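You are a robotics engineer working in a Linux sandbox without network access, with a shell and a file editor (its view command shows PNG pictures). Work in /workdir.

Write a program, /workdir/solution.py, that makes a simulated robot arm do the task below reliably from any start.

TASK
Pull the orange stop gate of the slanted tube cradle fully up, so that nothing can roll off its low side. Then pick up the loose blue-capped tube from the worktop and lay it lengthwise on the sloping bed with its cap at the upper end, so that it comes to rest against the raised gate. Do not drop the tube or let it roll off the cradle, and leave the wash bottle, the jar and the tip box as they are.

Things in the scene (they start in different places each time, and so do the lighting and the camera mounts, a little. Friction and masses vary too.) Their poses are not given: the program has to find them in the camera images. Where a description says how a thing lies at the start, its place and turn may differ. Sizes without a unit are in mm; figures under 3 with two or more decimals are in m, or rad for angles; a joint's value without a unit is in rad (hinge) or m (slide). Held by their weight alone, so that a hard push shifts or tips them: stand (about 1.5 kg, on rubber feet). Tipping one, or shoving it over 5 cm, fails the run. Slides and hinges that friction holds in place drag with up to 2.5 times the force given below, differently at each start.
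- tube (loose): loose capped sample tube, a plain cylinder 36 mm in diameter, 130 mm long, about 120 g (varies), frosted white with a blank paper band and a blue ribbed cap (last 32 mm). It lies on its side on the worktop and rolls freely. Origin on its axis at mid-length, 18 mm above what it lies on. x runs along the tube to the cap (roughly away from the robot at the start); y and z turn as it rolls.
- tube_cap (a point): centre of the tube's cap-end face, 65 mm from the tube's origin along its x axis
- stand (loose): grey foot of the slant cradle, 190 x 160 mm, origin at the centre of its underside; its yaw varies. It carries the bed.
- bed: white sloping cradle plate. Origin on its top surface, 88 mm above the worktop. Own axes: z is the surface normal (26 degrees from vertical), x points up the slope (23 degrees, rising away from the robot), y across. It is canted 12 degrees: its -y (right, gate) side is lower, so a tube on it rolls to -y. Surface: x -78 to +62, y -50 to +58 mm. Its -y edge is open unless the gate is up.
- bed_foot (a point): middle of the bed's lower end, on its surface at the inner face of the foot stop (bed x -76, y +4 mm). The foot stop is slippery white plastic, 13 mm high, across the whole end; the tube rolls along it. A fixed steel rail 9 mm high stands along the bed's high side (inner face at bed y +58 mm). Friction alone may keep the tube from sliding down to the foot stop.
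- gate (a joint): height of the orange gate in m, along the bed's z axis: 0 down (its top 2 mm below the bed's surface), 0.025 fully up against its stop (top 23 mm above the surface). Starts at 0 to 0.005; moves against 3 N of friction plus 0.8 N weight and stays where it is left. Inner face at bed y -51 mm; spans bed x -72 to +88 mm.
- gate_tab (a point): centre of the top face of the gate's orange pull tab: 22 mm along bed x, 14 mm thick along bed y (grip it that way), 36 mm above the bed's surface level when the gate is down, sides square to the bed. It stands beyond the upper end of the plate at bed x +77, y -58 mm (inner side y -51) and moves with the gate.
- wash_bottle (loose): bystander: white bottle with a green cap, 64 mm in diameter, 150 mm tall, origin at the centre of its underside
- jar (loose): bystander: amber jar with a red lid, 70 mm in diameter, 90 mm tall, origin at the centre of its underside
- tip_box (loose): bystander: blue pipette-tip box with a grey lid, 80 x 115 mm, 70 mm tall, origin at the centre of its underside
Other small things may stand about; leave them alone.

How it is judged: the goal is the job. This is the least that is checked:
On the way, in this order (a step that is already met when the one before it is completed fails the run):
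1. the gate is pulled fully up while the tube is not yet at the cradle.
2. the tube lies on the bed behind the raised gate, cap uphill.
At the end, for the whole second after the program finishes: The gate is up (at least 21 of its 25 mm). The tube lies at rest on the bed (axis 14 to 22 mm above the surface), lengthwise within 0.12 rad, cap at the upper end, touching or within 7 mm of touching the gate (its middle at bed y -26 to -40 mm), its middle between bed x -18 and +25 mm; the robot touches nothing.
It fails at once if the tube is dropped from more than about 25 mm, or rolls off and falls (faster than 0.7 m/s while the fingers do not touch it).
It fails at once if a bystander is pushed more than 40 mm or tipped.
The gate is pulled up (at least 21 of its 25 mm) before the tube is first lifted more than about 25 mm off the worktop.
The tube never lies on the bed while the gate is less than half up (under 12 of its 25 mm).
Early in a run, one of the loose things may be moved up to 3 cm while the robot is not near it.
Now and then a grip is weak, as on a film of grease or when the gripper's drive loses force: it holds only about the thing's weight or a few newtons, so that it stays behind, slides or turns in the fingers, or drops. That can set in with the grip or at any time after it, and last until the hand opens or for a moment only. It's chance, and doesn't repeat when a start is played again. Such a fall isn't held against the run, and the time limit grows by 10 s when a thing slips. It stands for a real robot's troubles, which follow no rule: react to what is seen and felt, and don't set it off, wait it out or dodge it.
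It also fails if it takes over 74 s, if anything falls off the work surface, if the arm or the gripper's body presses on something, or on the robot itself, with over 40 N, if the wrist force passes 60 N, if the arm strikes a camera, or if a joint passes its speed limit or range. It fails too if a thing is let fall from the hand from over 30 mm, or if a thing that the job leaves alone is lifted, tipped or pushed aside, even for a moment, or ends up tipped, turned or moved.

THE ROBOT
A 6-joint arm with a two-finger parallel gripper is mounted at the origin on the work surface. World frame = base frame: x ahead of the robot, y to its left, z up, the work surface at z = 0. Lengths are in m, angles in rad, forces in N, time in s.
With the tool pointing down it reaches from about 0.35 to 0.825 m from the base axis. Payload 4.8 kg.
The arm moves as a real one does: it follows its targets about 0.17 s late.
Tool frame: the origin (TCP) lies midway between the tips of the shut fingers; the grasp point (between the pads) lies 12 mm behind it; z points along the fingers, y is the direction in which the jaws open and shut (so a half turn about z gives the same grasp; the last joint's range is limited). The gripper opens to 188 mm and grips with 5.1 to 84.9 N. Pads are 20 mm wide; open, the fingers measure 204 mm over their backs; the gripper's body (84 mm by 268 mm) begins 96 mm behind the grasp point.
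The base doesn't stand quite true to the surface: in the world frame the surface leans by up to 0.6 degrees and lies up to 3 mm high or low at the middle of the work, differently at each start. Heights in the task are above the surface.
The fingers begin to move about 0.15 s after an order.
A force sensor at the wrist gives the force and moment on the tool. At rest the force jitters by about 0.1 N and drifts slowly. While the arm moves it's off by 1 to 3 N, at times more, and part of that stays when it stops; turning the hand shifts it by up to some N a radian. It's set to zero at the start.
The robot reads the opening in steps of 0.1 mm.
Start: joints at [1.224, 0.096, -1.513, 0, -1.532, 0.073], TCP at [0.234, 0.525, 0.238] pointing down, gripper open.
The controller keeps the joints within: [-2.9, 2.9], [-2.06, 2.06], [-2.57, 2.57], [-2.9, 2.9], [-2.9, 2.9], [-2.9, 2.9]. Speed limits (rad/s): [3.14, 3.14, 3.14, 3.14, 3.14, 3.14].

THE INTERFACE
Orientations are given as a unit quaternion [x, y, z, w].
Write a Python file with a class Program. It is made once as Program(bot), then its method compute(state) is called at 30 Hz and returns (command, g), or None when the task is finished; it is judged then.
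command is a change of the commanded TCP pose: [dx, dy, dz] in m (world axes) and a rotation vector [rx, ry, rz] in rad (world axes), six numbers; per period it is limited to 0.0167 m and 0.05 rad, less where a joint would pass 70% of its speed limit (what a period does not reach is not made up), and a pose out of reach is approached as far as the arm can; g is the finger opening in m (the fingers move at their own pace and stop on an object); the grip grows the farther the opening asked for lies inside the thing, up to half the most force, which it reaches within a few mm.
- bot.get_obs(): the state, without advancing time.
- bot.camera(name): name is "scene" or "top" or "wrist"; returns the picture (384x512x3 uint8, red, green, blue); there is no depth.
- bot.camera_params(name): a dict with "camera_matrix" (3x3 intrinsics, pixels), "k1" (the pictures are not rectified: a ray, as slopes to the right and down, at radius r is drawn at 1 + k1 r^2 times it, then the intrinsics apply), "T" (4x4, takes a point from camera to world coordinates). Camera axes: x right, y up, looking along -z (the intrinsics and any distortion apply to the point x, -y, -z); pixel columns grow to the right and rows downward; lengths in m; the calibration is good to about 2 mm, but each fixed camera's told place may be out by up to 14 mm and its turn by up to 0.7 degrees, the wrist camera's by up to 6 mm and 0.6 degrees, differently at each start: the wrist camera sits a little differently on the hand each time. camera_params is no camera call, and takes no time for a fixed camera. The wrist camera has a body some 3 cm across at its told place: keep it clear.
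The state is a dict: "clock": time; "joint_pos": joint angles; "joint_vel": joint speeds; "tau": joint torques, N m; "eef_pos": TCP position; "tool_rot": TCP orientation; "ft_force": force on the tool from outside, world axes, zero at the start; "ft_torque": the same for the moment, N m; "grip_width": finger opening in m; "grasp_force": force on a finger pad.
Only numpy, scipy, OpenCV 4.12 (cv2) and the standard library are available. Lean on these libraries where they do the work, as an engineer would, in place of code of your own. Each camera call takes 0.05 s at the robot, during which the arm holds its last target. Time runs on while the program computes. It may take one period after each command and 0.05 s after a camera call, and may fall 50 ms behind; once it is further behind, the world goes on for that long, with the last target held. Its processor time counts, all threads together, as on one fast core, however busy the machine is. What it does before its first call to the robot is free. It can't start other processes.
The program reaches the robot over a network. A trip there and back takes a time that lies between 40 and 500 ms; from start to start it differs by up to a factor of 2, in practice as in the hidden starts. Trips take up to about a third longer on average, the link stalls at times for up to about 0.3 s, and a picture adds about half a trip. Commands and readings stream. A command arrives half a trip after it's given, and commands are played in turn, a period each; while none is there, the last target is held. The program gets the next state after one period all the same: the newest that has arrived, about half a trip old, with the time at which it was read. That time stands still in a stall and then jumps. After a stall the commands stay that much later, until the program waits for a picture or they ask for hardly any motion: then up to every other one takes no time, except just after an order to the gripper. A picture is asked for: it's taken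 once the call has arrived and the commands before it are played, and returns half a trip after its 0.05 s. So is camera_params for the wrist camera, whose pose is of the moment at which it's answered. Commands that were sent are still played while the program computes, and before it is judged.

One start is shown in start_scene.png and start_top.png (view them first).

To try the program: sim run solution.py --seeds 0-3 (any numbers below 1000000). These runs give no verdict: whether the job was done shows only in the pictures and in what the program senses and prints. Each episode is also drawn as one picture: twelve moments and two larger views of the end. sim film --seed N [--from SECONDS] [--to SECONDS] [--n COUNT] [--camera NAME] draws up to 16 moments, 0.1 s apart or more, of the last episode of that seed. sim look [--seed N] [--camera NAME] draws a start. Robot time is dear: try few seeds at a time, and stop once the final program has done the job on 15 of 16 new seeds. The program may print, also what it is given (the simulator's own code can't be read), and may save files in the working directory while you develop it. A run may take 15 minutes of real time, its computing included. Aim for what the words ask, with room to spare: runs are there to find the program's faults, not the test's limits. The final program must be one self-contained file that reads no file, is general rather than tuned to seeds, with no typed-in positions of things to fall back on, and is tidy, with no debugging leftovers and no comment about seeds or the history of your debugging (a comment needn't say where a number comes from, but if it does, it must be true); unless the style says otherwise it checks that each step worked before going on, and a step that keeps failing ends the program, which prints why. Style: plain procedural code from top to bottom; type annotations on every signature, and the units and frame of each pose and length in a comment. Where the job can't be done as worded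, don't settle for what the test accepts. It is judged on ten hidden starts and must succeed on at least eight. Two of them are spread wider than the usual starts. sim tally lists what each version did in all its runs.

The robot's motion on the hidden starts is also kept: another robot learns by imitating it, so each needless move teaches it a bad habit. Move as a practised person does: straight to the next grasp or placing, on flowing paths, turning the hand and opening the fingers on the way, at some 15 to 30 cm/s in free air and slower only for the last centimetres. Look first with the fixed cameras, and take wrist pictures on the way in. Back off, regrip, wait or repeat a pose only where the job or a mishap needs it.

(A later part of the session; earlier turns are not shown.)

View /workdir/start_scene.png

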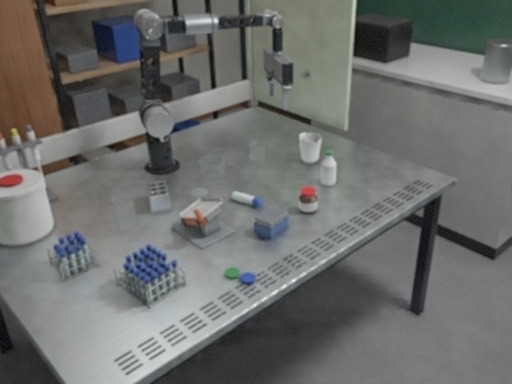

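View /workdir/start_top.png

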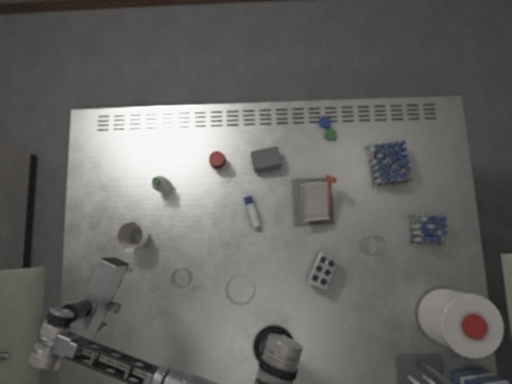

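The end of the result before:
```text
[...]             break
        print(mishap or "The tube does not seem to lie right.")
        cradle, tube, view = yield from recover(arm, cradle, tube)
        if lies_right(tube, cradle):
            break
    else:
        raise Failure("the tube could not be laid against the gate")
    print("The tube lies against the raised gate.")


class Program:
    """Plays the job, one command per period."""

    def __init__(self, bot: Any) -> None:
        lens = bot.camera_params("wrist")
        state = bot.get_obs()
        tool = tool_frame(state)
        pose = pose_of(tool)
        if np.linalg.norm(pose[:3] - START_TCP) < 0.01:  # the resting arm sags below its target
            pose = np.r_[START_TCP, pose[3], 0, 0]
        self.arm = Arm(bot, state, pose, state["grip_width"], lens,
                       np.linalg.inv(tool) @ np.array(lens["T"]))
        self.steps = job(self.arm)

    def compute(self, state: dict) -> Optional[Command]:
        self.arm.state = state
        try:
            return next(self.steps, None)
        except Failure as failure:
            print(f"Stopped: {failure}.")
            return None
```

```bash
cd /workdir && cat -n solution.py | sed -n 1,430p
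```

```bash
cd /workdir && cat -n solution.py | sed -n 430,900p
```

```bash
cd /workdir && cat dev/rec.py; ls dev data | head -80; sim tally
```

```text
     1	"""Raise the cradle's gate, then lay the blue-capped tube on the bed behind it.
     2	
     3	Things are located by fitting the outlines of simple solids to the pictures: roughly
     4	in the top camera, then finely in the wrist camera on the way to each of them.
     5	
     6	Units are m, rad, s and N unless a comment says otherwise. Short names for data:
     7	  pose    [x, y, z, yaw, pitch, roll] of the TCP in the world frame; with all angles
     8	          zero the fingers point down and tool x is world x
     9	  frame   4x4 matrix that takes points from a thing's own frame to its parent's
    10	  cradle  [x, y, z, yaw, gate]: bed origin and heading in the world frame, gate height
    11	  tube    frame of the tube (x towards the cap, z away from what it lies on)
    12	"""
    13	import itertools
    14	from dataclasses import dataclass
    15	from typing import Any, Callable, Generator, NamedTuple, Optional
    16	
    17	import cv2
    18	import numpy as np
    19	from scipy.interpolate import BSpline
    20	from scipy.ndimage import maximum_filter1d
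    21	from scipy.optimize import least_squares
    22	from scipy.spatial.transform import Rotation
    23	
    24	Array = np.ndarray
    25	Command = tuple[list[float], float]  # TCP step (m, rad, world axes), finger opening (m)
    26	Steps = Generator[Command, None, Any]
    27	Solid = tuple[Array, int]  # corners of a convex body (m), and the cue its outline shows in
    28	
    29	# Cues: picture channels that are higher inside a solid than around it. ANY has an
    30	# outline of either sign; UNSEEN solids only hide others.
    31	ORANGE, BLUE, DARK, ANY, UNSEEN = range(5)
    32	CUE_TRUST = np.array([1.6, 1.2, 0.7, 0.7])  # shadows disturb edges of colour least
    33	
    34	# The things
    35	BED_HEIGHT = 0.088  # m, bed origin above the worktop
    36	BED_TILT = np.radians([-23.0, 12.0])  # rad, pitch and roll of the bed after its yaw
    37	TAB_TOP = np.array([0.077, -0.058, 0.036])  # m, bed frame, with the gate down
    38	TAB_THICKNESS = 0.014  # m
    39	GATE_TRAVEL = 0.025  # m, along bed z
    40	GATE_AT_START = 0.0025  # m, middle of the range that it starts in
    41	GATE_UP = 0.022  # m, least measured gate height that counts as fully up
    42	TUBE_RADIUS = 0.018  # m
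    43	SEEN_RADIUS = 0.0173  # m, as the tube's outline appears in pictures
    44	CAP_MIDDLE = 0.049  # m, along tube x
    45	
    46	# The plan
    47	REACH = (0.30, 0.87)  # m from the base axis, where things are searched for
    48	TAB_VIEW = np.array([0.045, -0.040, 0.105])  # m, TCP in the bed frame
    49	TAB_DEPTH = 0.022  # m, fingertips below the top of the tab
    50	OVERPULL = np.array([0.004, 0, 0.005])  # m, bed frame; makes up for the arm's give under load
    51	CLEAR_HEIGHT = 0.185  # m, TCP in the world frame, above the tab and the wash bottle
    52	TUBE_DEPTH = 0.011  # m, fingertips beyond the tube's axis
    53	LAY_AT = np.array([-0.005, -0.018, TUBE_RADIUS])  # m, bed frame; a finger fits by the gate
    54	OPEN_TO_LOOK, OPEN_FOR_TAB = 0.090, 0.040  # m
    55	OPEN_FOR_TUBE, OPEN_IN_A_GAP, OPEN_BY_GATE = 0.058, 0.050, 0.042  # m
    56	GATE_VIEW = np.array([0.0, 0.12, 0.1])  # m, TCP in the bed frame
    57	SQUEEZE = 0.009  # m, opening asked for inside a thing
    58	FIRM_GRIP = 15.0  # N on a pad
    59	TRIES = 4
    60	
    61	# Motion
    62	PERIOD = 1 / 30  # s
    63	START_TCP = np.array([0.234, 0.525, 0.238])  # m, world frame, the robot's first target
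    64	SPEED, TURN_RATE, ACCELERATION = 0.28, 0.85, 0.7  # m/s, rad/s, m/s^2
    65	WRIST_BACK, SWING_RATE = 0.45, 1.3  # m, from the TCP to the wrist, roughly; rad/s
    66	EASING = 3.0  # m/s of speed allowed per m from an end of a path
    67	BUMP_FORCE = 14.0  # N, ends an approach
    68	STOP_FORCE = 12.0  # N, more than the gate's friction and weight
    69	TOUCH_FORCE = 6.0  # N, the tube is down on the bed
    70	POINT_DOWN = np.diag([1.0, -1.0, -1.0, 1.0])  # half a turn about x
    71	# m, tool frame: corners of a box that hides from the wrist camera what the hand's body does
    72	HAND_IN_VIEW = np.array(list(itertools.product((-0.1, 0.018), (-0.134, 0.134), (-0.19, -0.11))))
    73	
    74	
    75	class Failure(Exception):
    76	    """A step that cannot be completed."""
    77	
    78	
    79	class View(NamedTuple):
    80	    """A picture, split into cues, with the camera that took it."""
    81	    cues: Array  # one plane per cue; the median grey is 100
    82	    rgb: Array  # white-balanced, on the same scale
    83	    matrix: Array  # intrinsics, pixels
    84	    distortion: Array
    85	    camera: Array  # frame of the camera in the world, OpenCV axes
    86	    cover: list[Solid]  # parts of the robot in front of the scene, world frame
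    87	
    88	
    89	@dataclass
    90	class Arm:
    91	    """What is known of the robot."""
    92	    bot: Any
    93	    state: dict
    94	    pose: Array  # commanded
    95	    opening: float  # m, commanded
    96	    lens: dict  # wrist camera parameters
    97	    mount: Array  # frame of the wrist camera in the tool frame, looking along -z
    98	
    99	
   100	# ---------------------------------------------------------------- geometry
   101	
   102	def frame(place: Any = (0, 0, 0), angles: Any = (0, 0, 0)) -> Array:
   103	    """Frame at `place` (m) turned by yaw, pitch and roll (rad), both in its parent's frame."""
   104	    result = np.eye(4)
   105	    result[:3, :3] = Rotation.from_euler("ZYX", angles).as_matrix()
   106	    result[:3, 3] = place
   107	    return result
   108	
   109	
   110	def apply(transform: Array, points: Any) -> Array:
   111	    """Points (m) taken from a frame to its parent's."""
   112	    return np.asarray(points) @ transform[:3, :3].T + transform[:3, 3]
   113	
   114	
   115	def tool_frame(state: dict) -> Array:
   116	    """Measured frame of the tool in the world."""
   117	    result = frame(state["eef_pos"])
   118	    result[:3, :3] = Rotation.from_quat(state["tool_rot"]).as_matrix()
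   119	    return result
   120	
   121	
   122	def pose_of(tool: Array) -> Array:
   123	    """Pose for a tool frame in the world, with the yaw that the last joint can reach."""
   124	    yaw, pitch, roll = Rotation.from_matrix((tool @ POINT_DOWN)[:3, :3]).as_euler("ZYX")
   125	    bearing = np.arctan2(tool[1, 3], tool[0, 3])  # rad, from the base
   126	    return np.r_[tool[:3, 3], bearing + (yaw - bearing + np.pi) % (2 * np.pi) - np.pi, pitch, roll]
   127	
   128	
   129	def backed(pose: Array, distance: float) -> Array:
   130	    """The pose drawn back along the fingers by `distance` (m)."""
   131	    return pose + np.r_[frame(angles=pose[3:])[:3, 2] * distance, 0, 0, 0]
   132	
   133	
   134	def bed_frame(cradle: Array) -> Array:
   135	    """Frame of the bed in the world."""
   136	    return frame(cradle[:3], (cradle[3], *BED_TILT))
   137	
   138	
   139	def over_bed(cradle: Array, place: Any) -> Array:
   140	    """Pose square to the bed with the TCP at `place` (m, bed frame)."""
   141	    return pose_of(bed_frame(cradle) @ frame(place) @ POINT_DOWN)
   142	
   143	
   144	def box(x: tuple, y: tuple, z: tuple) -> Array:
   145	    """Corners (m) of a box whose limits are given in mm."""
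   146	    return np.array(list(itertools.product(x, y, z)), float) / 1000
   147	
   148	
   149	def cylinder(x: tuple, radius: float) -> Array:
   150	    """Rim points (m) of a cylinder along x, with its ends at `x` (mm) and `radius` in m."""
   151	    turn = np.linspace(0, 2 * np.pi, 24, endpoint=False)
   152	    rim = radius * np.c_[np.zeros(24), np.cos(turn), np.sin(turn)]
   153	    return np.vstack([rim + (end / 1000, 0, 0) for end in x])
   154	
   155	
   156	def cradle_solids(cradle: Array) -> list[Solid]:
   157	    """The cradle in the world frame, front to back as seen from above, the gate first."""
   158	    lift = cradle[4] * 1000  # mm
   159	    parts = [  # mm, bed frame
   160	        (box((66.5, 87), (-64.5, -51.5), (lift, lift + 35.5)), ORANGE),  # tab
   161	        (box((-72, 66.5), (-57, -51), (min(0, lift - 2), lift - 2)), ORANGE),  # gate over the bed
   162	        (box((-78, 62), (57, 64), (0, 9)), UNSEEN),  # rail
   163	        (box((-76,), (-50, 58), (0, 13)), DARK),  # inner face of the foot stop
   164	        (box((-82, -76), (-50, 58), (0, 13)), UNSEEN),  # foot stop
   165	        (box((-76, 62), (-50, 58), (0,)), ANY),  # bed surface
   166	        (box((-72, 87), (-57, -51), (lift - 29, lift - 2)), ORANGE),  # whole gate
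   167	        (box((-82, 62), (-50, 64), (-12, 0)), UNSEEN),  # bed plate
   168	    ]
   169	    bed, level = bed_frame(cradle), frame(cradle[:3], (cradle[3], 0, 0))
   170	    stand = apply(level, box((-95, 95), (-80, 80), (-87, -78)))  # mm from the bed origin
   171	    return [(apply(bed, corners), cue) for corners, cue in parts] + [(stand, DARK)]
   172	
   173	
   174	def tube_solids(tube: Array, eye: Array) -> list[Solid]:
   175	    """Cap and body in the world frame, front to back as seen from `eye` (m, world frame)."""
   176	    cap = (apply(tube, cylinder((33, 63), SEEN_RADIUS)), BLUE)
   177	    body = (apply(tube, cylinder((-63, 33), SEEN_RADIUS)), ANY)
   178	    return [cap, body] if (eye - tube[:3, 3]) @ tube[:3, 0] > 0.033 else [body, cap]
   179	
   180	
   181	def gate_marks(cradle: Array) -> Array:
   182	    """Points (m, world frame) at the ends of the raised gate."""
   183	    return apply(bed_frame(cradle), box((-75, 90), (-60,), (25,)) + ((0, 0, 0), (0, 0, 0.035)))
   184	
   185	
   186	def tube_marks(tube: Array) -> Array:
   187	    """Points (m, world frame) around a tube whose place is only roughly known."""
   188	    return apply(tube, box((-85, 85), (-55, 55), (0,)))
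   189	
   190	
   191	def over_tube(tube: Array) -> Array:
   192	    """Upright pose at the tube (world frame) and in line with it."""
   193	    return pose_of(frame(tube[:3, 3], (np.arctan2(tube[1, 0], tube[0, 0]), 0, 0)) @ POINT_DOWN)
   194	
   195	
   196	def finger_boxes(opening: float) -> list[Array]:
   197	    """Corners (m, tool frame) of the tip and the root of both fingers at `opening` (m)."""
   198	    half = opening * 500  # mm
   199	    return [corners for side in (-1, 1) for corners in (
   200	        box((-10, 10), (side * half, side * (half + 9)), (-62, 0)),
   201	        box((-13, 13), (side * (half + 2), side * (half + 19)), (-112, -59)))]
   202	
   203	
   204	# ---------------------------------------------------------------- fitting solids to a picture
   205	
   206	def make_view(picture: Array, lens: dict, camera: Array, cover: list[Solid]) -> View:
   207	    """View for a picture taken from the frame `camera` (in the world, looking along -z)."""
   208	    gain = 100 / np.maximum(np.median(picture[::8, ::8].reshape(-1, 3), axis=0), 1)
   209	    rgb = cv2.GaussianBlur(picture * gain.astype(np.float32), (0, 0), 0.8)
   210	    red, green, blue = cv2.split(rgb)
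   211	    grey = (red + green + blue) / 3
   212	    return View(np.stack([red - blue, blue - red, -grey, grey]), rgb,
   213	                np.array(lens["camera_matrix"], float), np.array([lens["k1"], 0, 0, 0], float),
   214	                camera @ POINT_DOWN, cover)
   215	
   216	
   217	def project(view: View, points: Array, distorted: bool = True) -> Array:
   218	    """Pixels at which points (m, world frame) are drawn."""
   219	    local = (np.atleast_2d(points) - view.camera[:3, 3]) @ view.camera[:3, :3]
   220	    zero = np.zeros(3)
   221	    return cv2.projectPoints(local, zero, zero, view.matrix, view.distortion * distorted)[0][:, 0]
   222	
   223	
   224	def on_plane(view: View, pixel: Array, plane: Array) -> Array:
   225	    """Point (m, world frame) of the xy plane of the frame `plane` that a pixel shows."""
   226	    slopes = cv2.undistortPoints(np.array([[pixel]], float), view.matrix, view.distortion)[0, 0]
   227	    eye, ray = view.camera[:3, 3], view.camera[:3, :3] @ (*slopes, 1)
   228	    return eye + ray * ((plane[:3, 3] - eye) @ plane[:3, 2]) / (ray @ plane[:3, 2])
   229	
   230	
   231	def sample(plane: Array, pixels: Array) -> Array:
   232	    """Values of a picture plane at a two-dimensional array of pixels."""
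   233	    return cv2.remap(plane, pixels.astype(np.float32), None, cv2.INTER_LINEAR,
   234	                     borderMode=cv2.BORDER_REPLICATE)
   235	
   236	
   237	def outline(view: View, solids: list[Solid]) -> tuple[Array, Array, Array]:
   238	    """Points on the visible outlines of solids that are listed front to back.
   239	
   240	    Returns their weights on the stacked corners, their outward normals in the picture
   241	    and their cues.
   242	    """
   243	    corners = np.vstack([solid for solid, _ in solids])
   244	    flat = project(view, corners, distorted=False)
   245	    hulls, rows, first = [], [], 0
   246	    for index, (solid, cue) in enumerate(solids):
   247	        start = first + cv2.convexHull(flat[first:first + len(solid)].astype(np.float32),
   248	                                       returnPoints=False).ravel()
   249	        first += len(solid)
   250	        end = np.roll(start, -1)
   251	        side = flat[end] - flat[start]
   252	        length = np.linalg.norm(side, axis=1) + 1e-9  # pixels
   253	        normal = np.c_[side[:, 1], -side[:, 0]] / length[:, None]
   254	        hulls.append((normal, (flat[start] * normal).sum(axis=1)))
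   255	        if cue != UNSEEN:
   256	            along = np.interp(np.arange(0.5, length.sum(), 3.0), np.r_[0, np.cumsum(length)],
   257	                              np.arange(len(length) + 1))
   258	            edge = along.astype(int)
   259	            rows.append(np.c_[along - edge, normal[edge], start[edge], end[edge],
   260	                              np.tile((index, cue), (len(edge), 1))])
   261	    table = np.vstack(rows)
   262	    share, normals = table[:, 0], table[:, 1:3]
   263	    start, end, owner, cues = table[:, 3:].astype(int).T
   264	    mix = np.zeros((len(table), len(corners)))
   265	    mix[np.arange(len(table)), start] = 1 - share
   266	    mix[np.arange(len(table)), end] = share
   267	    points, pixels = mix @ flat, project(view, mix @ corners)
   268	    visible = np.all((pixels > 3) & (pixels < np.array(view.rgb.shape[1::-1]) - 4), axis=1)
   269	    has_backdrop = np.zeros(len(table), bool)
   270	    for index, (normal, offset) in enumerate(hulls):
   271	        inner = ((points - 0.7 * normals) @ normal.T - offset).max(axis=1)  # pixels outside it
   272	        outer = ((points + 1.5 * normals) @ normal.T - offset).max(axis=1)
   273	        backdrop = (owner < index) & (outer < 0) & ~has_backdrop
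   274	        has_backdrop |= backdrop
   275	        visible &= ~(backdrop & (cues == solids[index][1]))
   276	        visible &= (owner <= index) | (np.minimum(inner, outer) > 1)
   277	    return mix[visible], normals[visible], cues[visible]
   278	
   279	
   280	def find_edges(view: View, pixels: Array, normals: Array, cues: Array,
   281	               reach: float) -> tuple[Array, Array]:
   282	    """Nearest clear edges within `reach` pixels along the normals, and their clarity (0 to 1)."""
   283	    offsets = np.arange(-reach - 1, reach + 1.1, 0.5)  # pixels
   284	    lines = pixels[:, None] + offsets[None, :, None] * normals[:, None]
   285	    profiles = np.zeros(lines.shape[:2])
   286	    for cue in np.unique(cues):
   287	        profiles[cues == cue] = sample(view.cues[cue], lines[cues == cue])
   288	    fall, offsets = (profiles[:, :-4] - profiles[:, 4:]) / 2, offsets[2:-2]
   289	    fall[cues == ANY] = np.abs(fall[cues == ANY])
   290	    best = np.argmax(fall * np.exp(-0.5 * (offsets / reach) ** 2), axis=1)
   291	    peak = np.clip(best, 1, len(offsets) - 2)
   292	    before, at, after = (fall[np.arange(len(peak)), peak + k] for k in (-1, 0, 1))
   293	    nudge = np.clip((before - after) / np.minimum(2 * (before - 2 * at + after), -1e-6), -1, 1)
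   294	    edges = pixels + (offsets[peak] + nudge / 2)[:, None] * normals
   295	    return edges, np.clip((at - 1.5) / 3, 0, 1) * (best == peak)
   296	
   297	
   298	def fit(view: View, model: Callable[[Array], list[Solid]], guess: Array, spread: Any,
   299	        reaches: Any) -> tuple[Array, Array]:
   300	    """Parameters that lay the model's outlines on the picture's edges.
   301	
   302	    `spread` is how far each parameter is expected to lie from `guess`, and `reaches` how
   303	    far (pixels) each round looks for edges. Also returns, per cue, the share of the
   304	    outline that the picture bears out.
   305	    """
   306	    def corners(scaled: Array) -> Array:
   307	        return np.vstack([solid for solid, _ in view.cover + model(guess + scaled * spread)])
   308	
   309	    def misses(scaled: Array) -> Array:
   310	        return ((project(view, mix @ corners(scaled)) - edges) * normals).sum(axis=1)
   311	
   312	    def cost(scaled: Array) -> Array:
   313	        softened = reach / 4 * np.arcsinh(misses(scaled) * 4 / reach)  # pixels
   314	        return np.r_[CUE_TRUST[cues] * clarity * softened, scaled]
   315	
   316	    found = np.zeros(len(guess))
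   317	    for reach in reaches:
   318	        mix, normals, cues = outline(view, view.cover + model(guess + found * spread))
   319	        if len(cues) < 12:
   320	            return guess, np.zeros(UNSEEN)
   321	        edges, clarity = find_edges(view, project(view, mix @ corners(found)), normals, cues, reach)
   322	        found = least_squares(cost, found, max_nfev=4, ftol=1e-2).x
   323	    borne_out = np.bincount(cues, clarity * (np.abs(misses(found)) < 0.6 * reach), UNSEEN)
   324	    return guess + found * spread, borne_out / np.maximum(np.bincount(cues, None, UNSEEN), 8)
   325	
   326	
   327	# ---------------------------------------------------------------- finding the things
   328	
   329	def calibrate_mount(picture: Array, lens: dict, told: Array, opening: float) -> Array:
   330	    """Frame of the wrist camera in the tool frame, corrected by where it sees the pads."""
   331	    half = opening * 500  # mm
   332	    pads = [box((-8.8, 8.8), (side * half, side * (half + 2.7)), (-61.5, -1))  # mm, tool frame
   333	            for side in (-1, 1)]
   334	
   335	    def corrected(error: Array) -> Array:
   336	        return told @ frame(error[:3], error[3:])  # m and rad, camera frame
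   337	
   338	    def model(error: Array) -> list[Solid]:
   339	        return [(apply(told @ np.linalg.inv(corrected(error)), pad), DARK) for pad in pads]
   340	
   341	    view, fits = make_view(picture, lens, told, []), []
   342	    for shift in np.vstack([np.zeros(3), 0.004 * np.eye(3), -0.004 * np.eye(3)]):  # m
   343	        fits.append(fit(view, model, np.r_[shift, 0, 0, 0], [0.007] * 3 + [0.005] * 3,
   344	                        (12, 8, 4, 2)))
   345	        if fits[-1][1][DARK] > 0.92:
   346	            break
   347	    error, support = max(fits, key=lambda found: found[1][DARK])
   348	    if support[DARK] < 0.4:
   349	        raise Failure("the wrist camera does not show the finger pads")
   350	    return corrected(error)
   351	
   352	
   353	def within_reach(place: Array) -> bool:
   354	    """Whether a place (m, world frame) is in the area that the arm works in."""
   355	    return bool(REACH[0] < np.hypot(place[0], place[1]) < REACH[1] and place[0] > 0)
   356	
   357	
   358	def orange_detail(view: View) -> Array:
   359	    """Picture plane that is high on narrow orange things, but not on red ones."""
   360	    red, green, blue = cv2.split(view.rgb)
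   361	    orange = np.clip(np.minimum(red - blue, 3 * (green - blue)), 0, 50)
   362	    return cv2.GaussianBlur(orange, (0, 0), 1) - cv2.GaussianBlur(orange, (0, 0), 6)
   363	
   364	
   365	def cradle_at(view: View, pixel: Array, yaw: float) -> Array:
   366	    """Cradle with heading `yaw` (rad, world frame) whose lowered tab is drawn at `pixel`."""
   367	    cradle = np.array([0, 0, BED_HEIGHT, yaw, GATE_AT_START])
   368	    tab = apply(bed_frame(cradle), TAB_TOP)  # m, world frame
   369	    cradle[:2] = (on_plane(view, pixel, frame(tab)) - tab)[:2]
   370	    return cradle
   371	
   372	
   373	def match_gate(view: View, detail: Array, tab: Array, yaw: float,
   374	               reach: int) -> tuple[float, Array]:
   375	    """Score and cradle of the best match of the gate within `reach` pixels of the pixel `tab`."""
   376	    shapes = [project(view, solid) for solid, _ in cradle_solids(cradle_at(view, tab, yaw))[:2]]
   377	    corner = np.vstack(shapes).min(axis=0) - 1
   378	    size = np.minimum(np.vstack(shapes).max(axis=0) - corner + 2, 400).astype(int)
   379	    template = np.zeros(size[::-1], np.float32)
   380	    for shape in shapes:
   381	        hull = cv2.convexHull(((shape - corner) * 16).astype(np.int32))
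   382	        cv2.fillConvexPoly(template, hull, 1, shift=4)
   383	    window = cv2.getRectSubPix(detail, (size + 2 * reach).tolist(),
   384	                               (corner + (size - 1) / 2).tolist())
   385	    _, score, _, shift = cv2.minMaxLoc(cv2.matchTemplate(window, template, cv2.TM_CCORR))
   386	    return score / np.sqrt(template.sum()), cradle_at(view, tab + shift - reach, yaw)
   387	
   388	
   389	def spot_cradle(view: View) -> Optional[Array]:
   390	    """Rough cradle from a fixed camera."""
   391	    detail = orange_detail(view)
   392	    peaks = np.argwhere((detail == cv2.dilate(detail, np.ones((15, 15)))) & (detail > 3))
   393	    peaks = sorted(peaks, key=lambda peak: -detail[peak[0], peak[1]])
   394	    tabs = [peak[::-1] for peak in peaks[:30] if within_reach(cradle_at(view, peak[::-1], 0))]
   395	    matches = [match_gate(view, detail, tab, yaw, 8)
   396	               for tab in tabs[:2] for yaw in np.radians(np.arange(-56, 57, 8))]
   397	    best, best_score = None, 0.4
   398	    for _, guess in sorted(matches, key=lambda match: -match[0])[:10]:
   399	        cradle, support = fit(view, cradle_solids, guess, [0.01, 0.01, 0.001, 0.1, 1e-4], (4, 2))
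   400	        score = support[DARK] + support[ORANGE] + support[ANY] / 4
   401	        if score > best_score:
   402	            best, best_score = cradle, score
   403	        if best_score > 1:
   404	            break
   405	    return best
   406	
   407	
   408	def locate_cradle(view: View, rough: Array) -> Optional[Array]:
   409	    """Cradle with the gate down from a wrist picture, given one that may be centimetres out."""
   410	    detail, guess = orange_detail(view), rough
   411	    for turns, reach in ((np.linspace(-0.28, 0.28, 5), 100), ((-0.05, 0, 0.05), 10)):  # rad, pixels
   412	        tab = project(view, apply(bed_frame(guess), TAB_TOP))[0]
   413	        matches = [match_gate(view, detail, tab, guess[3] + turn, reach) for turn in turns]
   414	        guess = max(matches, key=lambda match: match[0])[1]
   415	    cradle, support = fit(view, cradle_solids, guess, [0.01, 0.01, 0.0015, 0.1, 1e-4], (8, 4, 2))
   416	    return cradle if support[ORANGE] > 0.5 else None
   417	
   418	
   419	def behind(view: View, solids: list[Solid]) -> View:
   420	    """The view without what the solids (world frame) hide."""
   421	    return view._replace(cover=view.cover + [(corners, UNSEEN) for corners, _ in solids])
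   422	
   423	
   424	def refit_cradle(view: View, last: Array, gates: tuple, gate_spread: float) -> Optional[Array]:
   425	    """Cradle that may have been dragged a little, trying the gate at the heights `gates` (m)."""
   426	    best, best_score = None, 0.6
   427	    for gate, drag in itertools.product(gates, (0, -0.008)):  # m; a pull drags it along its -x
   428	        guess = np.r_[apply(frame(last[:3], (last[3], 0, 0)), (drag, 0, 0)), last[3], gate]
   429	        cradle, support = fit(view, cradle_solids, guess, [0.006, 0.006, 0.0008, 0.03, gate_spread],
   430	                              (12, 6, 3, 2))
```

```text
   430	                              (12, 6, 3, 2))
   431	        score = support[ORANGE] + (support[ANY] + support[DARK]) / 4
   432	        if support[ORANGE] > 0.5 and score > best_score:
   433	            best, best_score = cradle, score
   434	        if best_score > 1.1:
   435	            break
   436	    return best
   437	
   438	
   439	def measure_gate(view: View, last: Array) -> Optional[Array]:
   440	    """Cradle with its gate's height, from a wrist picture that shows the gate's inner face."""
   441	    return refit_cradle(view, last, (GATE_TRAVEL, 0.005, 0.015), 0.005)
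   442	
   443	
   444	def track_cradle(view: View, last: Array) -> Array:
   445	    """Cradle with the gate up, refined by a wrist picture from straight above the bed."""
   446	    # From there the gate's inner face only mirrors the bed, so it is left out.
   447	    mirror = apply(bed_frame(last), box((-72, 88), (-51, -46), (-6, 61)))
   448	    cradle = refit_cradle(behind(view, [(mirror, UNSEEN)]), last, (GATE_TRAVEL,), 1e-4)
   449	    return last if cradle is None else cradle
   450	
   451	
   452	def colour_patches(view: View, excess: Array, plane: Array, areas: tuple) -> list[Array]:
   453	    """Middles (m, world frame) of the patches in which the picture plane `excess` is high.
   454	
   455	    The patches lie in the xy plane of the frame `plane`; `areas` bounds their size (m^2).
   456	    """
   457	    share = (excess - 3) / (view.rgb.max(axis=2) + 1)
   458	    places = []
   459	    for level in (0.2, 0.1, 0.04):  # glare washes colours out
   460	        mask = cv2.morphologyEx((share > level).astype(np.uint8), cv2.MORPH_OPEN, np.ones((3, 3)))
   461	        _, _, stats, centres = cv2.connectedComponentsWithStats(mask)
   462	        for pixel, area in zip(centres[1:], stats[1:, cv2.CC_STAT_AREA]):
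   463	            place = on_plane(view, pixel, plane)
   464	            if (areas[0] < area * pixel_size(view, place) ** 2 < areas[1] and within_reach(place)
   465	                    and all(np.linalg.norm(place - other) > 0.02 for other in places)):
   466	                places.append(place)
   467	    return places
   468	
   469	
   470	def pixel_size(view: View, place: Array) -> float:
   471	    """Width (m) of a pixel at `place` (m, world frame)."""
   472	    return float((place - view.camera[:3, 3]) @ view.camera[:3, 2] / view.matrix[0, 0])
   473	
   474	
   475	def tube_headings(view: View, cap: Array) -> Array:
   476	    """Likeliest headings (rad, in the frame `cap` at the cap's middle) of a plain body behind it."""
   477	    headings = np.radians(np.arange(0, 360, 4))
   478	    along, across = np.meshgrid(np.linspace(-0.105, -0.025, 9), np.linspace(-0.026, 0.026, 14))
   479	    strip = np.c_[along.ravel(), across.ravel(), np.zeros(along.size)]  # m from the cap's middle
   480	    points = np.einsum("hij,pj->hpi", Rotation.from_euler("z", headings).as_matrix(), strip)
   481	    pixels = project(view, apply(cap, points.reshape(-1, 3))).reshape(len(headings), -1, 2)
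   482	    rgb = sample(view.rgb, pixels).reshape(len(headings), *along.shape, 3)
   483	    rgb *= 100 / (rgb.mean(axis=(1, 2, 3), keepdims=True) + 1)
   484	    grey, tint = rgb.mean(axis=3), np.clip(rgb[..., 1] - rgb[..., 0], -10, 10).mean(axis=2)
   485	    steps = np.minimum(np.abs(np.median(grey[:, 2:] - grey[:, :-2], axis=2)), 30)
   486	    sides = np.sqrt(steps[:, :3].max(axis=1) * steps[:, -3:].max(axis=1))
   487	    greener = tint[:, 4:-4].mean(axis=1) - tint[:, [0, -1]].mean(axis=1)
   488	    middle = rgb[:, 5:-5].mean(axis=1)
   489	    colourful, uneven = np.ptp(middle, axis=2).max(axis=1), middle.mean(axis=2).std(axis=1)
   490	    score = sides + 3 * greener - uneven / 2 - np.maximum(colourful - 20, 0)
   491	    peaks = np.flatnonzero((score == maximum_filter1d(score, 9, mode="wrap")) & (score > 3))
   492	    return headings[peaks[np.argsort(-score[peaks])[:3]]]
   493	
   494	
   495	def find_tube(view: View, surface: Array, extent: float, least: float) -> Optional[Array]:
   496	    """Tube (world frame) that lies on the frame `surface`, within `extent` (m) of its origin.
   497	
   498	    The picture must bear out the share `least` of its outline.
   499	    """
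   500	    def lying(place: Array) -> Array:
   501	        return surface @ frame(place[:3], (place[3], 0, 0))  # m and rad, surface frame
   502	
   503	    def model(place: Array) -> list[Solid]:
   504	        return tube_solids(lying(place), view.camera[:3, 3])
   505	
   506	    red, green, blue = cv2.split(view.rgb)
   507	    best, best_score = None, least
   508	    for cap in colour_patches(view, blue - np.maximum(red, green),
   509	                              surface @ frame((0, 0, TUBE_RADIUS)), (0.0005, 0.0026)):
   510	        local = apply(np.linalg.inv(surface), cap)  # m, surface frame
   511	        if np.hypot(*local[:2]) > extent:
   512	            continue
   513	        reaches = [np.clip(round(reach / pixel_size(view, cap)), 2, most)
   514	                   for reach, most in ((0.007, 9), (0.004, 4), (0.004, 3))]  # m, pixels
   515	        for heading in tube_headings(view, surface @ frame(local)):
   516	            for yaw in heading + np.array([0, -0.1, 0.1]):  # rad; a shadow can pull it aside
   517	                guess = np.r_[local - CAP_MIDDLE * np.array([np.cos(yaw), np.sin(yaw), 0]), yaw]
   518	                place, support = fit(view, model, guess, [0.01, 0.01, 0.0008, 0.15], reaches)
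   519	                score = (support[BLUE] + support[ANY]) / 2
   520	                if support[BLUE] > 0.35 and score > best_score:
   521	                    best, best_score = lying(place), score
   522	                if best_score > least + 0.2:
   523	                    return best
   524	                if score < 0.5:
   525	                    break
   526	    return best
   527	
   528	
   529	def tube_on_bed(view: View, cradle: Array) -> Optional[Array]:
   530	    """Tube (world frame), if it lies on the bed."""
   531	    return find_tube(view, bed_frame(cradle), 0.09, 0.65)
   532	
   533	
   534	def find_held_tube(view: View, tool: Array, depth: float) -> Optional[Array]:
   535	    """Frame of the tube in the tool frame, if it was gripped `depth` (m) behind the fingertips."""
   536	    # slip: drop along tool z (m), turn about the pads (rad), slide along the tube (m),
   537	    # and the play across the pads: a shift (m) and a turn (rad)
   538	    def held(slip: Array) -> Array:
   539	        return (frame((0, 0, slip[0] - depth), (0, slip[1], 0)) @ frame((slip[2], 0, 0))
   540	                @ POINT_DOWN)
   541	
   542	    def model(slip: Array) -> list[Solid]:
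   543	        tube = tool @ frame((0, slip[3], 0), (slip[4], 0, 0)) @ held(slip)
   544	        end_face = apply(tube, cylinder((65,), TUBE_RADIUS))  # seen edge-on, it has no colour
   545	        return [(end_face, UNSEEN), *tube_solids(tube, view.camera[:3, 3])]
   546	
   547	    def attempt(turn: float, slide: float, turn_spread: float) -> tuple[Array, Array]:
   548	        return fit(view, model, np.array([0, turn, slide, 0, 0]),
   549	                   [0.0006, turn_spread, 0.01, 0.0005, 0.005], (12, 6, 4))
   550	
   551	    for slide in (0, -0.02, 0.02):  # m
   552	        slip, support = attempt(0, slide, 0.002)
   553	        if support[BLUE] > 0.8:
   554	            return held(slip)
   555	    fits = [attempt(turn, slide, 0.1) for turn in (-0.25, 0.25) for slide in (-0.022, 0, 0.022)]
   556	    slip, support = max(fits, key=lambda found: found[1][BLUE] + found[1][ANY] / 2)
   557	    return held(slip) if support[BLUE] > 0.55 and abs(slip[1]) < 0.45 else None
   558	
   559	
   560	def find_bystanders(view: View, known: list[Array]) -> list[Array]:
   561	    """Points (m, world frame) on each green-capped bottle or red-lidded jar, seen or `known`."""
   562	    red, green, blue = cv2.split(view.rgb)
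   563	    kinds = (  # colour of the top, its area (m^2), and rings as heights (mm) with a radius (m)
   564	        (green - np.maximum(red, blue), (0.0002, 0.003),
   565	         (((150, 135), 0.02), ((120, 100, 75, 50), 0.032))),
   566	        (red - green - 2 * np.abs(green - blue) - 5, (0.002, 0.008), (((90, 65, 40), 0.036),)),
   567	    )
   568	    upright, seen = frame(angles=(0, -np.pi / 2, 0)), []
   569	    for excess, areas, rings in kinds:
   570	        shape = apply(upright, np.vstack([cylinder(heights, radius) for heights, radius in rings]))
   571	        tops = colour_patches(view, excess, frame((0, 0, shape[:, 2].max())), areas)
   572	        seen += [shape + top * (1, 1, 0) for top in tops]
   573	    return seen + [old for old in known if all(
   574	        np.linalg.norm(old.mean(axis=0) - new.mean(axis=0)) > 0.05 for new in seen)]
   575	
   576	
   577	def cradle_points(cradle: Array) -> Array:
   578	    """Points (m, world frame) along the edges and diagonals of the cradle's parts."""
   579	    return np.vstack([np.linspace(start, end, 14) for solid, _ in cradle_solids(cradle)
   580	                      for start, end in itertools.combinations(solid, 2)])
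   581	
   582	
   583	def plan_grasp(tube: Array, cradle: Array, bystanders: list[Array]) -> tuple[Array, float, float]:
   584	    """Pose, opening (m) and depth (m) of the most upright grasp that clears the other things.
   585	
   586	    The hand leans about the axis of the tube (world frame).
   587	    """
   588	    obstacles = np.vstack([cradle_points(cradle)] + [
   589	        points for points in bystanders  # one that overlaps the tube is a false sighting
   590	        if np.linalg.norm(points.mean(axis=0)[:2] - tube[:2, 3]) > 0.045])
   591	    plans = []
   592	    leans = (0, 0.1, -0.1, 0.19, -0.19, 0.27, -0.27, 0.34, -0.34)  # rad
   593	    for lean, opening in [(0, OPEN_FOR_TUBE)] + [(lean, OPEN_IN_A_GAP) for lean in leans]:
   594	        depth = TUBE_DEPTH - 0.014 * abs(lean)  # m; leaning lowers one fingertip
   595	        tool = tube @ frame(angles=(0, 0, lean)) @ POINT_DOWN @ frame((0, 0, depth))
   596	        local = apply(np.linalg.inv(tool), obstacles)
   597	        gaps = []
   598	        for part, margin in [(box((-42, 42), (-134, 134), (-200, -108)), 0.015)] + [
   599	                (finger, 0.003) for finger in finger_boxes(opening)]:  # m
   600	            low = np.r_[part.min(axis=0)[:2], -1.0]  # the part sweeps in along tool z
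   601	            outside = np.maximum(low - local, local - part.max(axis=0))
   602	            gaps.append(outside.max(axis=1).min() - margin)
   603	        plans.append((min(*gaps, 0), pose_of(tool), opening, depth))
   604	        if min(gaps) >= 0:
   605	            break
   606	    gap, pose, opening, depth = max(plans, key=lambda plan: plan[0])
   607	    if gap < -0.012:
   608	        raise Failure("there is no room for the hand around the tube")
   609	    bearing = np.arctan2(pose[1], pose[0])  # rad
   610	    pose[3] = np.clip(pose[3], bearing - 2.7, bearing + 2.95)
   611	    return pose, opening, depth
   612	
   613	
   614	def lies_right(tube: Array, cradle: Array) -> bool:
   615	    """Whether the tube (world frame) lies lengthwise against the gate with its cap uphill."""
   616	    local = np.linalg.inv(bed_frame(cradle)) @ tube
   617	    return bool(-0.018 < local[0, 3] < 0.023 and -0.040 < local[1, 3] < -0.027
   618	                and local[0, 0] > np.cos(0.11))
   619	
   620	
   621	# ---------------------------------------------------------------- moving
   622	
   623	def step_to(arm: Arm, pose: Array) -> Command:
   624	    """Command that takes the commanded pose to `pose`."""
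   625	    turn = Rotation.from_euler("ZYX", pose[3:]) * Rotation.from_euler("ZYX", arm.pose[3:]).inv()
   626	    change = np.r_[pose[:3] - arm.pose[:3], turn.as_rotvec()]
   627	    arm.pose = pose
   628	    return change.tolist(), float(arm.opening)
   629	
   630	
   631	def timed_path(poses: list[Array], first_speed: float, last_speed: float) -> Array:
   632	    """One pose per period on a smooth curve from the first pose to the last, drawn by the rest.
   633	
   634	    The speeds (m/s) are the limits at its ends, and ease off with the distance from them.
   635	    """
   636	    degree = min(2, len(poses) - 1)
   637	    knots = np.r_[[0] * degree, np.linspace(0, 1, len(poses) - degree + 1), [1] * degree]
   638	    curve = BSpline(knots, np.array(poses), degree)(np.linspace(0, 1, 200))
   639	    moves = np.diff(curve, axis=0) * np.repeat([1, SPEED / TURN_RATE], 3)  # turns count as m
   640	    lengths = np.maximum(*np.linalg.norm(moves.reshape(-1, 2, 3), axis=2).T) + 1e-9
   641	    wrist = curve[:, :3] + WRIST_BACK * Rotation.from_euler("ZYX", curve[:, 3:]).apply((0, 0, 1))
   642	    swing = np.abs(np.diff(np.arctan2(wrist[:, 1], wrist[:, 0]) - curve[:, 3]))  # rad, last joint
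   643	    lengths = np.maximum(lengths, swing * SPEED / SWING_RATE)
   644	    gone = np.r_[0, np.cumsum(lengths)]
   645	    bend = np.linalg.norm(np.diff(moves / lengths[:, None], axis=0), axis=1) / lengths[1:]  # 1/m
   646	    limit = np.r_[0, np.minimum(SPEED, np.sqrt(ACCELERATION / (bend + 1e-9))), 0]  # m/s
   647	    limit = np.min([limit, first_speed + EASING * gone, last_speed + EASING * (gone[-1] - gone)], 0)
   648	    speed = np.sqrt(np.min(limit ** 2 + 2 * ACCELERATION * np.abs(gone[:, None] - gone), axis=1))
   649	    times = np.r_[0, np.cumsum(2 * lengths / (speed[1:] + speed[:-1]))]
   650	    ticks = np.arange(-3 * PERIOD, times[-1] + 5 * PERIOD, PERIOD)
   651	    return np.column_stack([np.convolve(np.interp(ticks, times, axis), np.ones(5) / 5, "valid")
   652	                            for axis in curve.T])
   653	
   654	
   655	def glide(arm: Arm, poses: list[Array], first_speed: float = SPEED, last_speed: float = 0.07,
   656	          stop: Optional[Callable[[], bool]] = None) -> Steps:
   657	    """Move to the last pose by way of the others. Ends early, with False, once `stop` holds."""
   658	    for pose in timed_path([arm.pose, *poses], first_speed, last_speed):
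   659	        if stop is not None and stop():
   660	            return False
   661	        yield step_to(arm, pose)
   662	    return True
   663	
   664	
   665	def hold(arm: Arm, seconds: float, until: Callable[[], bool] = lambda: False) -> Steps:
   666	    """Keep the pose for at most `seconds`; returns whether `until` came true."""
   667	    for _ in range(round(seconds / PERIOD)):
   668	        if until():
   669	            return True
   670	        yield step_to(arm, arm.pose)
   671	    return False
   672	
   673	
   674	def push_exceeds(arm: Arm, direction: Array, limit: float) -> Callable[[], bool]:
   675	    """Test of whether the force along `direction` (world axes) has grown by `limit` (N)."""
   676	    start = np.array(arm.state["ft_force"])
   677	    return lambda: bool((np.array(arm.state["ft_force"]) - start) @ direction > limit)
   678	
   679	
   680	def holds(arm: Arm, thickness: float) -> bool:
   681	    """Whether the fingers are stopped by a thing of `thickness` (m)."""
   682	    return bool(abs(arm.state["grip_width"] - thickness) < SQUEEZE / 2)
   683	
   684	
   685	def grip(arm: Arm, thickness: float) -> Steps:
   686	    """Close on a thing of `thickness` (m), afresh if the grip is weak; returns whether it holds."""
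   687	    def firm() -> bool:
   688	        return arm.state["grasp_force"] > FIRM_GRIP
   689	
   690	    for _ in range(TRIES):
   691	        arm.opening = thickness - SQUEEZE
   692	        yield from hold(arm, 2.0, lambda: firm() or arm.state["grip_width"] < thickness + 0.001)
   693	        yield from hold(arm, 0.35, firm)
   694	        if firm() or not holds(arm, thickness):
   695	            return holds(arm, thickness)
   696	        print("The grip is weak.")
   697	        yield from release(arm, thickness + 0.014)
   698	    return False
   699	
   700	
   701	def release(arm: Arm, opening: float) -> Steps:
   702	    """Order the fingers to `opening` (m) and wait until they have let go."""
   703	    arm.opening = opening
   704	    free = min(opening - 0.003, arm.state["grip_width"] + 0.004)  # m
   705	    if not (yield from hold(arm, 2.5, lambda: arm.state["grip_width"] > free)):
   706	        raise Failure("the fingers do not open")
   707	
   708	
   709	def wrist_view(arm: Arm) -> Steps:
   710	    """Wrist picture once the arm has caught up with its target."""
   711	    yield from hold(arm, 0.23)
   712	    picture = arm.bot.camera("wrist")
   713	    arm.state = arm.bot.get_obs()
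   714	    tool = tool_frame(arm.state)
   715	    error = pose_of(tool) - arm.pose
   716	    if np.linalg.norm(error[:3]) > 0.005 or np.linalg.norm(error[3:]) > 0.02:  # m, rad
   717	        arm.pose = pose_of(tool)  # a joint's limit has cut a move short
   718	    cover = [(apply(tool, part), UNSEEN)
   719	             for part in (HAND_IN_VIEW, *finger_boxes(arm.state["grip_width"]))]
   720	    return make_view(picture, arm.lens, tool @ arm.mount, cover)
   721	
   722	
   723	def viewpoint(arm: Arm, goal: Array, points: Array) -> Array:
   724	    """Low, upright pose on the way to the pose `goal` that shows the points (m, world frame)."""
   725	    def drawn_at(in_tool: Array) -> Array:
   726	        local = apply(np.linalg.inv(arm.mount @ POINT_DOWN), in_tool)  # m, camera frame
   727	        return (local / local[..., 2:] @ np.transpose(arm.lens["camera_matrix"]))[..., :2]
   728	
   729	    # Candidates: extra height (m), shares of the way and of the turn, step back along tool x (m)
   730	    rise, share, turn, back = np.array(list(itertools.product(
   731	        np.arange(0, 0.13, 0.02), np.arange(0.3, 0.95, 0.05), (0, 0.3, 0.6, 0.9),
   732	        np.arange(-0.04, 0.11, 0.02)))).T
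   733	    poses = arm.pose + share[:, None] * (goal - arm.pose)
   734	    poses[:, 3] = arm.pose[3] + turn * (goal[3] - arm.pose[3])
   735	    poses[:, :2] -= back[:, None] * np.c_[np.cos(poses[:, 3]), np.sin(poses[:, 3])]
   736	    poses[:, :2] *= np.maximum(1, 0.37 / np.hypot(poses[:, :1], poses[:, 1:2]))  # m from the base
   737	    poses[:, 2], poses[:, 4:] = CLEAR_HEIGHT + rise, 0
   738	    axes = Rotation.from_euler("ZYX", poses[:, 3:]).as_matrix() @ POINT_DOWN[:3, :3]
   739	    column, row = drawn_at((points - poses[:, None, :3]) @ axes).T
   740	    fingers = drawn_at(np.vstack(finger_boxes(OPEN_FOR_TUBE)))
   741	    clear = np.max([fingers[:, 0].min() - column, column - fingers[:, 0].max(),
   742	                    fingers[:, 1].min() - row], axis=0)
   743	    margin = np.min([clear, column, 511 - column, row - 8, 295 - row], axis=(0, 1))  # pixels
   744	    detour = rise + np.abs(back) / 2 + 0.1 * (1 - share) + 0.02 * np.abs(turn - share)
   745	    return poses[np.argmin(detour - 0.01 * np.minimum(margin, 0))]
   746	
   747	
   748	def look_at(arm: Arm, goal: Array, points: Array) -> Steps:
   749	    """Draw back and move towards the pose `goal`; returns a view of the points (m, world frame)."""
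   750	    pose = viewpoint(arm, goal, points)
   751	    way_out = []
   752	    if arm.pose[2] < CLEAR_HEIGHT - 0.01:
   753	        way_out = [backed(arm.pose, 0.02), backed(arm.pose, max(0.05, CLEAR_HEIGHT - arm.pose[2]))]
   754	    yield from glide(arm, [*way_out, pose])
   755	    return (yield from wrist_view(arm))
   756	
   757	
   758	def fixed_view(bot: Any, name: str) -> View:
   759	    """Picture from a fixed camera."""
   760	    lens = bot.camera_params(name)
   761	    return make_view(bot.camera(name), lens, np.array(lens["T"]), [])
   762	
   763	
   764	# ---------------------------------------------------------------- the job
   765	
   766	def survey(bot: Any) -> tuple[Array, Array, list[Array]]:
   767	    """Rough cradle, tube and bystanders (world frame) from the fixed cameras."""
   768	    cradle = tube = None
   769	    bystanders = []
   770	    for name in ("top", "scene", "top"):
   771	        view = fixed_view(bot, name)
   772	        cradle = spot_cradle(view) if cradle is None else cradle
   773	        if tube is None:
   774	            tube, bystanders = find_tube(view, frame(), REACH[1], 0.5), find_bystanders(view, [])
   775	        if cradle is not None and tube is not None:
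   776	            return cradle, tube, bystanders
   777	    raise Failure(f"the fixed cameras do not show the {'cradle' if cradle is None else 'tube'}")
   778	
   779	
   780	def approach_cradle(arm: Arm, rough: Array) -> Steps:
   781	    """Bring the hand near the tab; returns the cradle as the wrist camera sees it there."""
   782	    arm.opening = OPEN_TO_LOOK
   783	    for attempt in range(TRIES):
   784	        goal = over_bed(rough, TAB_VIEW + attempt * np.array([-0.02, 0.015, 0.025]))
   785	        middle = (arm.pose + goal) / 2
   786	        middle[:2] *= max(1, 0.45 / np.hypot(*middle[:2]))  # stay 0.45 m from the base axis
   787	        middle[2] = max(arm.pose[2], goal[2])
   788	        yield from glide(arm, [middle, goal])
   789	        cradle = locate_cradle((yield from wrist_view(arm)), rough)
   790	        if cradle is not None:
   791	            return cradle
   792	    raise Failure("the wrist camera does not show the cradle")
   793	
   794	
   795	def pull_tab(arm: Arm, cradle: Array) -> Steps:
   796	    """Grip the tab, pull it to its stop and let go; returns whether that felt right."""
   797	    normal = bed_frame(cradle)[:3, 2]
   798	    grasp = over_bed(cradle, TAB_TOP + (0, 0, cradle[4] - TAB_DEPTH))
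   799	    arm.opening = OPEN_FOR_TAB
   800	    pulled = yield from glide(arm, [backed(grasp, 0.06), backed(grasp, 0.025), grasp],
   801	                              last_speed=0.04, stop=push_exceeds(arm, normal, BUMP_FORCE))
   802	    at_stop = push_exceeds(arm, -normal, STOP_FORCE)
   803	    pulled = pulled and (yield from grip(arm, TAB_THICKNESS))
   804	    if pulled:
   805	        top = over_bed(cradle, TAB_TOP + (0, 0, GATE_TRAVEL - TAB_DEPTH) + OVERPULL)
   806	        yield from glide(arm, [top], first_speed=0.04, last_speed=0.015, stop=at_stop)
   807	        yield from hold(arm, 0.07)
   808	        pulled = holds(arm, TAB_THICKNESS)
   809	    yield from release(arm, OPEN_FOR_TUBE)
   810	    return pulled
   811	
   812	
   813	def inspect_gate(arm: Arm, cradle: Array) -> Steps:
   814	    """Look at the gate from the high side of the bed; returns the cradle and the view."""
   815	    for _ in range(2):
   816	        view = yield from look_at(arm, over_bed(cradle, GATE_VIEW), gate_marks(cradle))
   817	        tube = tube_on_bed(view, cradle)
   818	        seen = measure_gate(view if tube is None else behind(view, tube_solids(tube, tube[:3, 3])),
   819	                            cradle)
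   820	        if seen is not None:
   821	            return seen, view
   822	    raise Failure("the wrist camera does not show the gate")
   823	
   824	
   825	def raise_gate(arm: Arm, cradle: Array, tube: Array) -> Steps:
   826	    """Pull the gate up; returns the cradle and the view, on the way to the tube, that shows it."""
   827	    for _ in range(TRIES):
   828	        seen = None
   829	        if (yield from pull_tab(arm, cradle)):
   830	            marks = np.vstack([gate_marks(cradle), tube_marks(tube)])
   831	            view = yield from look_at(arm, over_tube(tube), marks)
   832	            seen = measure_gate(view, cradle)
   833	        if seen is None:
   834	            seen, view = yield from inspect_gate(arm, cradle)
   835	        cradle = seen
   836	        print(f"The gate is {cradle[4] * 1000:.0f} mm up.")
   837	        if cradle[4] > GATE_UP:
   838	            return cradle, view
   839	    raise Failure("the gate does not come up")
   840	
   841	
   842	def look_for_tube(view: View, cradle: Array) -> Optional[Array]:
   843	    """Tube (world frame) on the bed or on the worktop."""
   844	    tube = tube_on_bed(view, cradle)
   845	    if tube is None:
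   846	        worktop = (cradle[2] - BED_HEIGHT) / 2  # m; it leans, so the cradle tells only part
   847	        tube = find_tube(view, frame((0, 0, worktop)), REACH[1], 0.65)
   848	    return tube
   849	
   850	
   851	def search_tube(arm: Arm, view: View, cradle: Array) -> Steps:
   852	    """Tube (world frame) once it lies still, and the wrist view of it, starting from `view`."""
   853	    # Where to look (m along the cradle's y) if no camera shows it: the arm may be hiding it.
   854	    sides = [0.3, -0.15, 0.1]
   855	    earlier = None
   856	    for _ in range(14):
   857	        tube = look_for_tube(view, cradle)
   858	        if tube is None:
   859	            for name in ("top", "scene"):
   860	                tube = look_for_tube(fixed_view(arm.bot, name), cradle) if tube is None else tube
   861	            if tube is None and not sides:
   862	                break
   863	            if tube is None:
   864	                tube = frame(cradle[:3] * (1, 1, 0), (cradle[3], 0, 0)) @ frame((0, sides.pop(0), 0))
   865	            earlier, view = None, (yield from look_at(arm, over_tube(tube), tube_marks(tube)))
   866	        elif earlier is not None and np.linalg.norm(tube[:3, 3] - earlier[:3, 3]) < 0.003:
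   867	            return tube, view
   868	        else:
   869	            earlier, view = tube, (yield from wrist_view(arm))
   870	    raise Failure("the tube is not to be found lying still within reach")
   871	
   872	
   873	def transfer_tube(arm: Arm, tube: Array, cradle: Array, bystanders: list[Array]) -> Steps:
   874	    """Pick the tube up and lay it on the bed; returns the cradle, and what went wrong or None."""
   875	    grasp, arm.opening, depth = plan_grasp(tube, cradle, bystanders)
   876	    wide = arm.opening
   877	    raised = backed(grasp, max(0.09, CLEAR_HEIGHT - 0.015 - grasp[2]))
   878	    if not (yield from glide(arm, [raised, backed(grasp, 0.04), grasp], last_speed=0.04,
   879	                             stop=push_exceeds(arm, tube[:3, 2], BUMP_FORCE))):
   880	        return cradle, "The fingers met something on the way to the tube."
   881	    if not (yield from grip(arm, 2 * TUBE_RADIUS)):
   882	        yield from release(arm, wide)
   883	        return cradle, "The fingers missed the tube."
   884	
   885	    above = over_bed(cradle, LAY_AT + (0, 0.012, 0.04))
   886	    over_rail = over_bed(cradle, LAY_AT + (0, 0.09, 0.065))
   887	    raised[3:] += 0.35 * (above[3:] - grasp[3:])
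   888	    over_rail[3] += 0.1 * (grasp[3] - above[3])
   889	    way = [backed(grasp, 0.05), raised, over_rail]
   890	    if not (yield from glide(arm, [*way, above], first_speed=0.08,
   891	                             stop=lambda: not holds(arm, 2 * TUBE_RADIUS))):
   892	        return cradle, "The tube slipped out."
   893	
   894	    view = yield from wrist_view(arm)
   895	    if not holds(arm, 2 * TUBE_RADIUS):
   896	        return cradle, "The tube slipped out."
   897	    tool = tool_frame(arm.state)
   898	    held = find_held_tube(view, tool, depth)
   899	    if held is None:
   900	        yield from glide(arm, way[::-1])
```

```text
"""Dev wrapper: runs solution.py and records pictures, fits and states."""
import sys, pickle, time, os, traceback
sys.path.insert(0,'/workdir')
import numpy as np
import solution as S
np.set_printoptions(precision=4,suppress=True,linewidth=170)
REC={}
ORIG={n:getattr(S,n) for n in ('calibrate_mount','spot_cradle','locate_cradle','track_cradle','measure_gate','lies_right','find_tube','find_held_tube','plan_grasp','fit')}
def short(n,r):
    if r is None: return None
    if n in('plan_grasp','lies_right'): return r
    if r.shape==(4,4): return np.r_[r[:3,3],S.Rotation.from_matrix(r[:3,:3]).as_euler('ZYX')]
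    return r
def wrap(n):
    def f(*a,**k):
        t=time.process_time()
        if n!='fit': REC['sup']=[]
        r=ORIG[n](*a,**k)
        if n=='fit': REC['sup'].append(r[1]); return r
        REC['ev'].append((n,len(REC['pics'])-1,[x for x in a if not isinstance(x,S.View)] if n!='plan_grasp' else a[:1],r,len(REC['log'])))
        if n=='lies_right': print('   tube in bed',short('',np.linalg.inv(S.bed_frame(a[1]))@a[0]))
        if r is not None or REC['sup']: print(f"{REC['log'][-1][0]['clock'] if REC['log'] else 0:5.2f} {n}",short(n,r),'sup',[np.round(s,2) for s in REC['sup'][-3:]],f'{time.process_time()-t:.2f}s')
        return r
    return f
for n in ORIG: setattr(S,n,wrap(n))
class Bot:
    def __init__(s,b): s.b=b; s.lens={}
    def get_obs(s): return s.b.get_obs()
    def camera_params(s,n): s.lens[n]=s.b.camera_params(n); return s.lens[n]
    def camera(s,n):
        im=s.b.camera(n); REC['pics'].append((n,im,s.lens.get(n),s.b.get_obs())); return im
class Program:
    def __init__(s,bot):
        REC.update(pics=[],ev=[],log=[],sup=[]); s.p=S.Program(Bot(bot)); REC['told']=s.p.arm.mount.copy()
        s.name='/workdir/data/run_%d.pkl'%(time.time()*1000%1e9)
    def compute(s,st):
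        try: r=s.p.compute(st)
        except Exception: traceback.print_exc(file=sys.stdout); r=None
        REC['log'].append((dict(st),s.p.arm.pose.copy(),s.p.arm.opening))
        if r is None or len(REC['log'])%300==0:
            REC['mount']=s.p.arm.mount; pickle.dump(REC,open(s.name,'wb'))
            if r is None: print(s.name)
        return r
data:
all.npy
all_prev.npy
look
p0.pkl
p1.pkl
run_222272569.pkl
run_222607544.pkl
run_222847048.pkl
run_222847244.pkl
run_222847273.pkl
run_222847974.pkl
run_223176884.pkl
run_223176961.pkl
run_223178042.pkl
run_223178524.pkl
run_223200825.pkl
run_223201091.pkl

dev:
bundle0.py
bundle1.py
clear.py
common.py
moved.py
multi.py
probe0.py
probe1.py
rec.py
replay.py
show.py
summ.py
top_test.py
trace.py
vis.py
version 1, dev/probe0.py: 1 runs, on seeds 0; peak wrist force 4 N, highest fall 0 mm, largest shift of a thing to be left alone 0 mm
version 2, dev/probe1.py: 1 runs, on seeds 0; peak wrist force 3 N, highest fall 0 mm, largest shift of a thing to be left alone 0 mm
version 3, dev/rec.py: 2 runs, on seeds 0; peak wrist force 14 N, highest fall 0 mm, largest shift of a thing to be left alone 0 mm
version 4, dev/rec.py: 10 runs, on seeds 1-3,5,25,48,68,72,146,156; peak wrist force 34 N, highest fall 1 mm, largest shift of a thing to be left alone 21 mm
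The program as it stands hasn't run.
```

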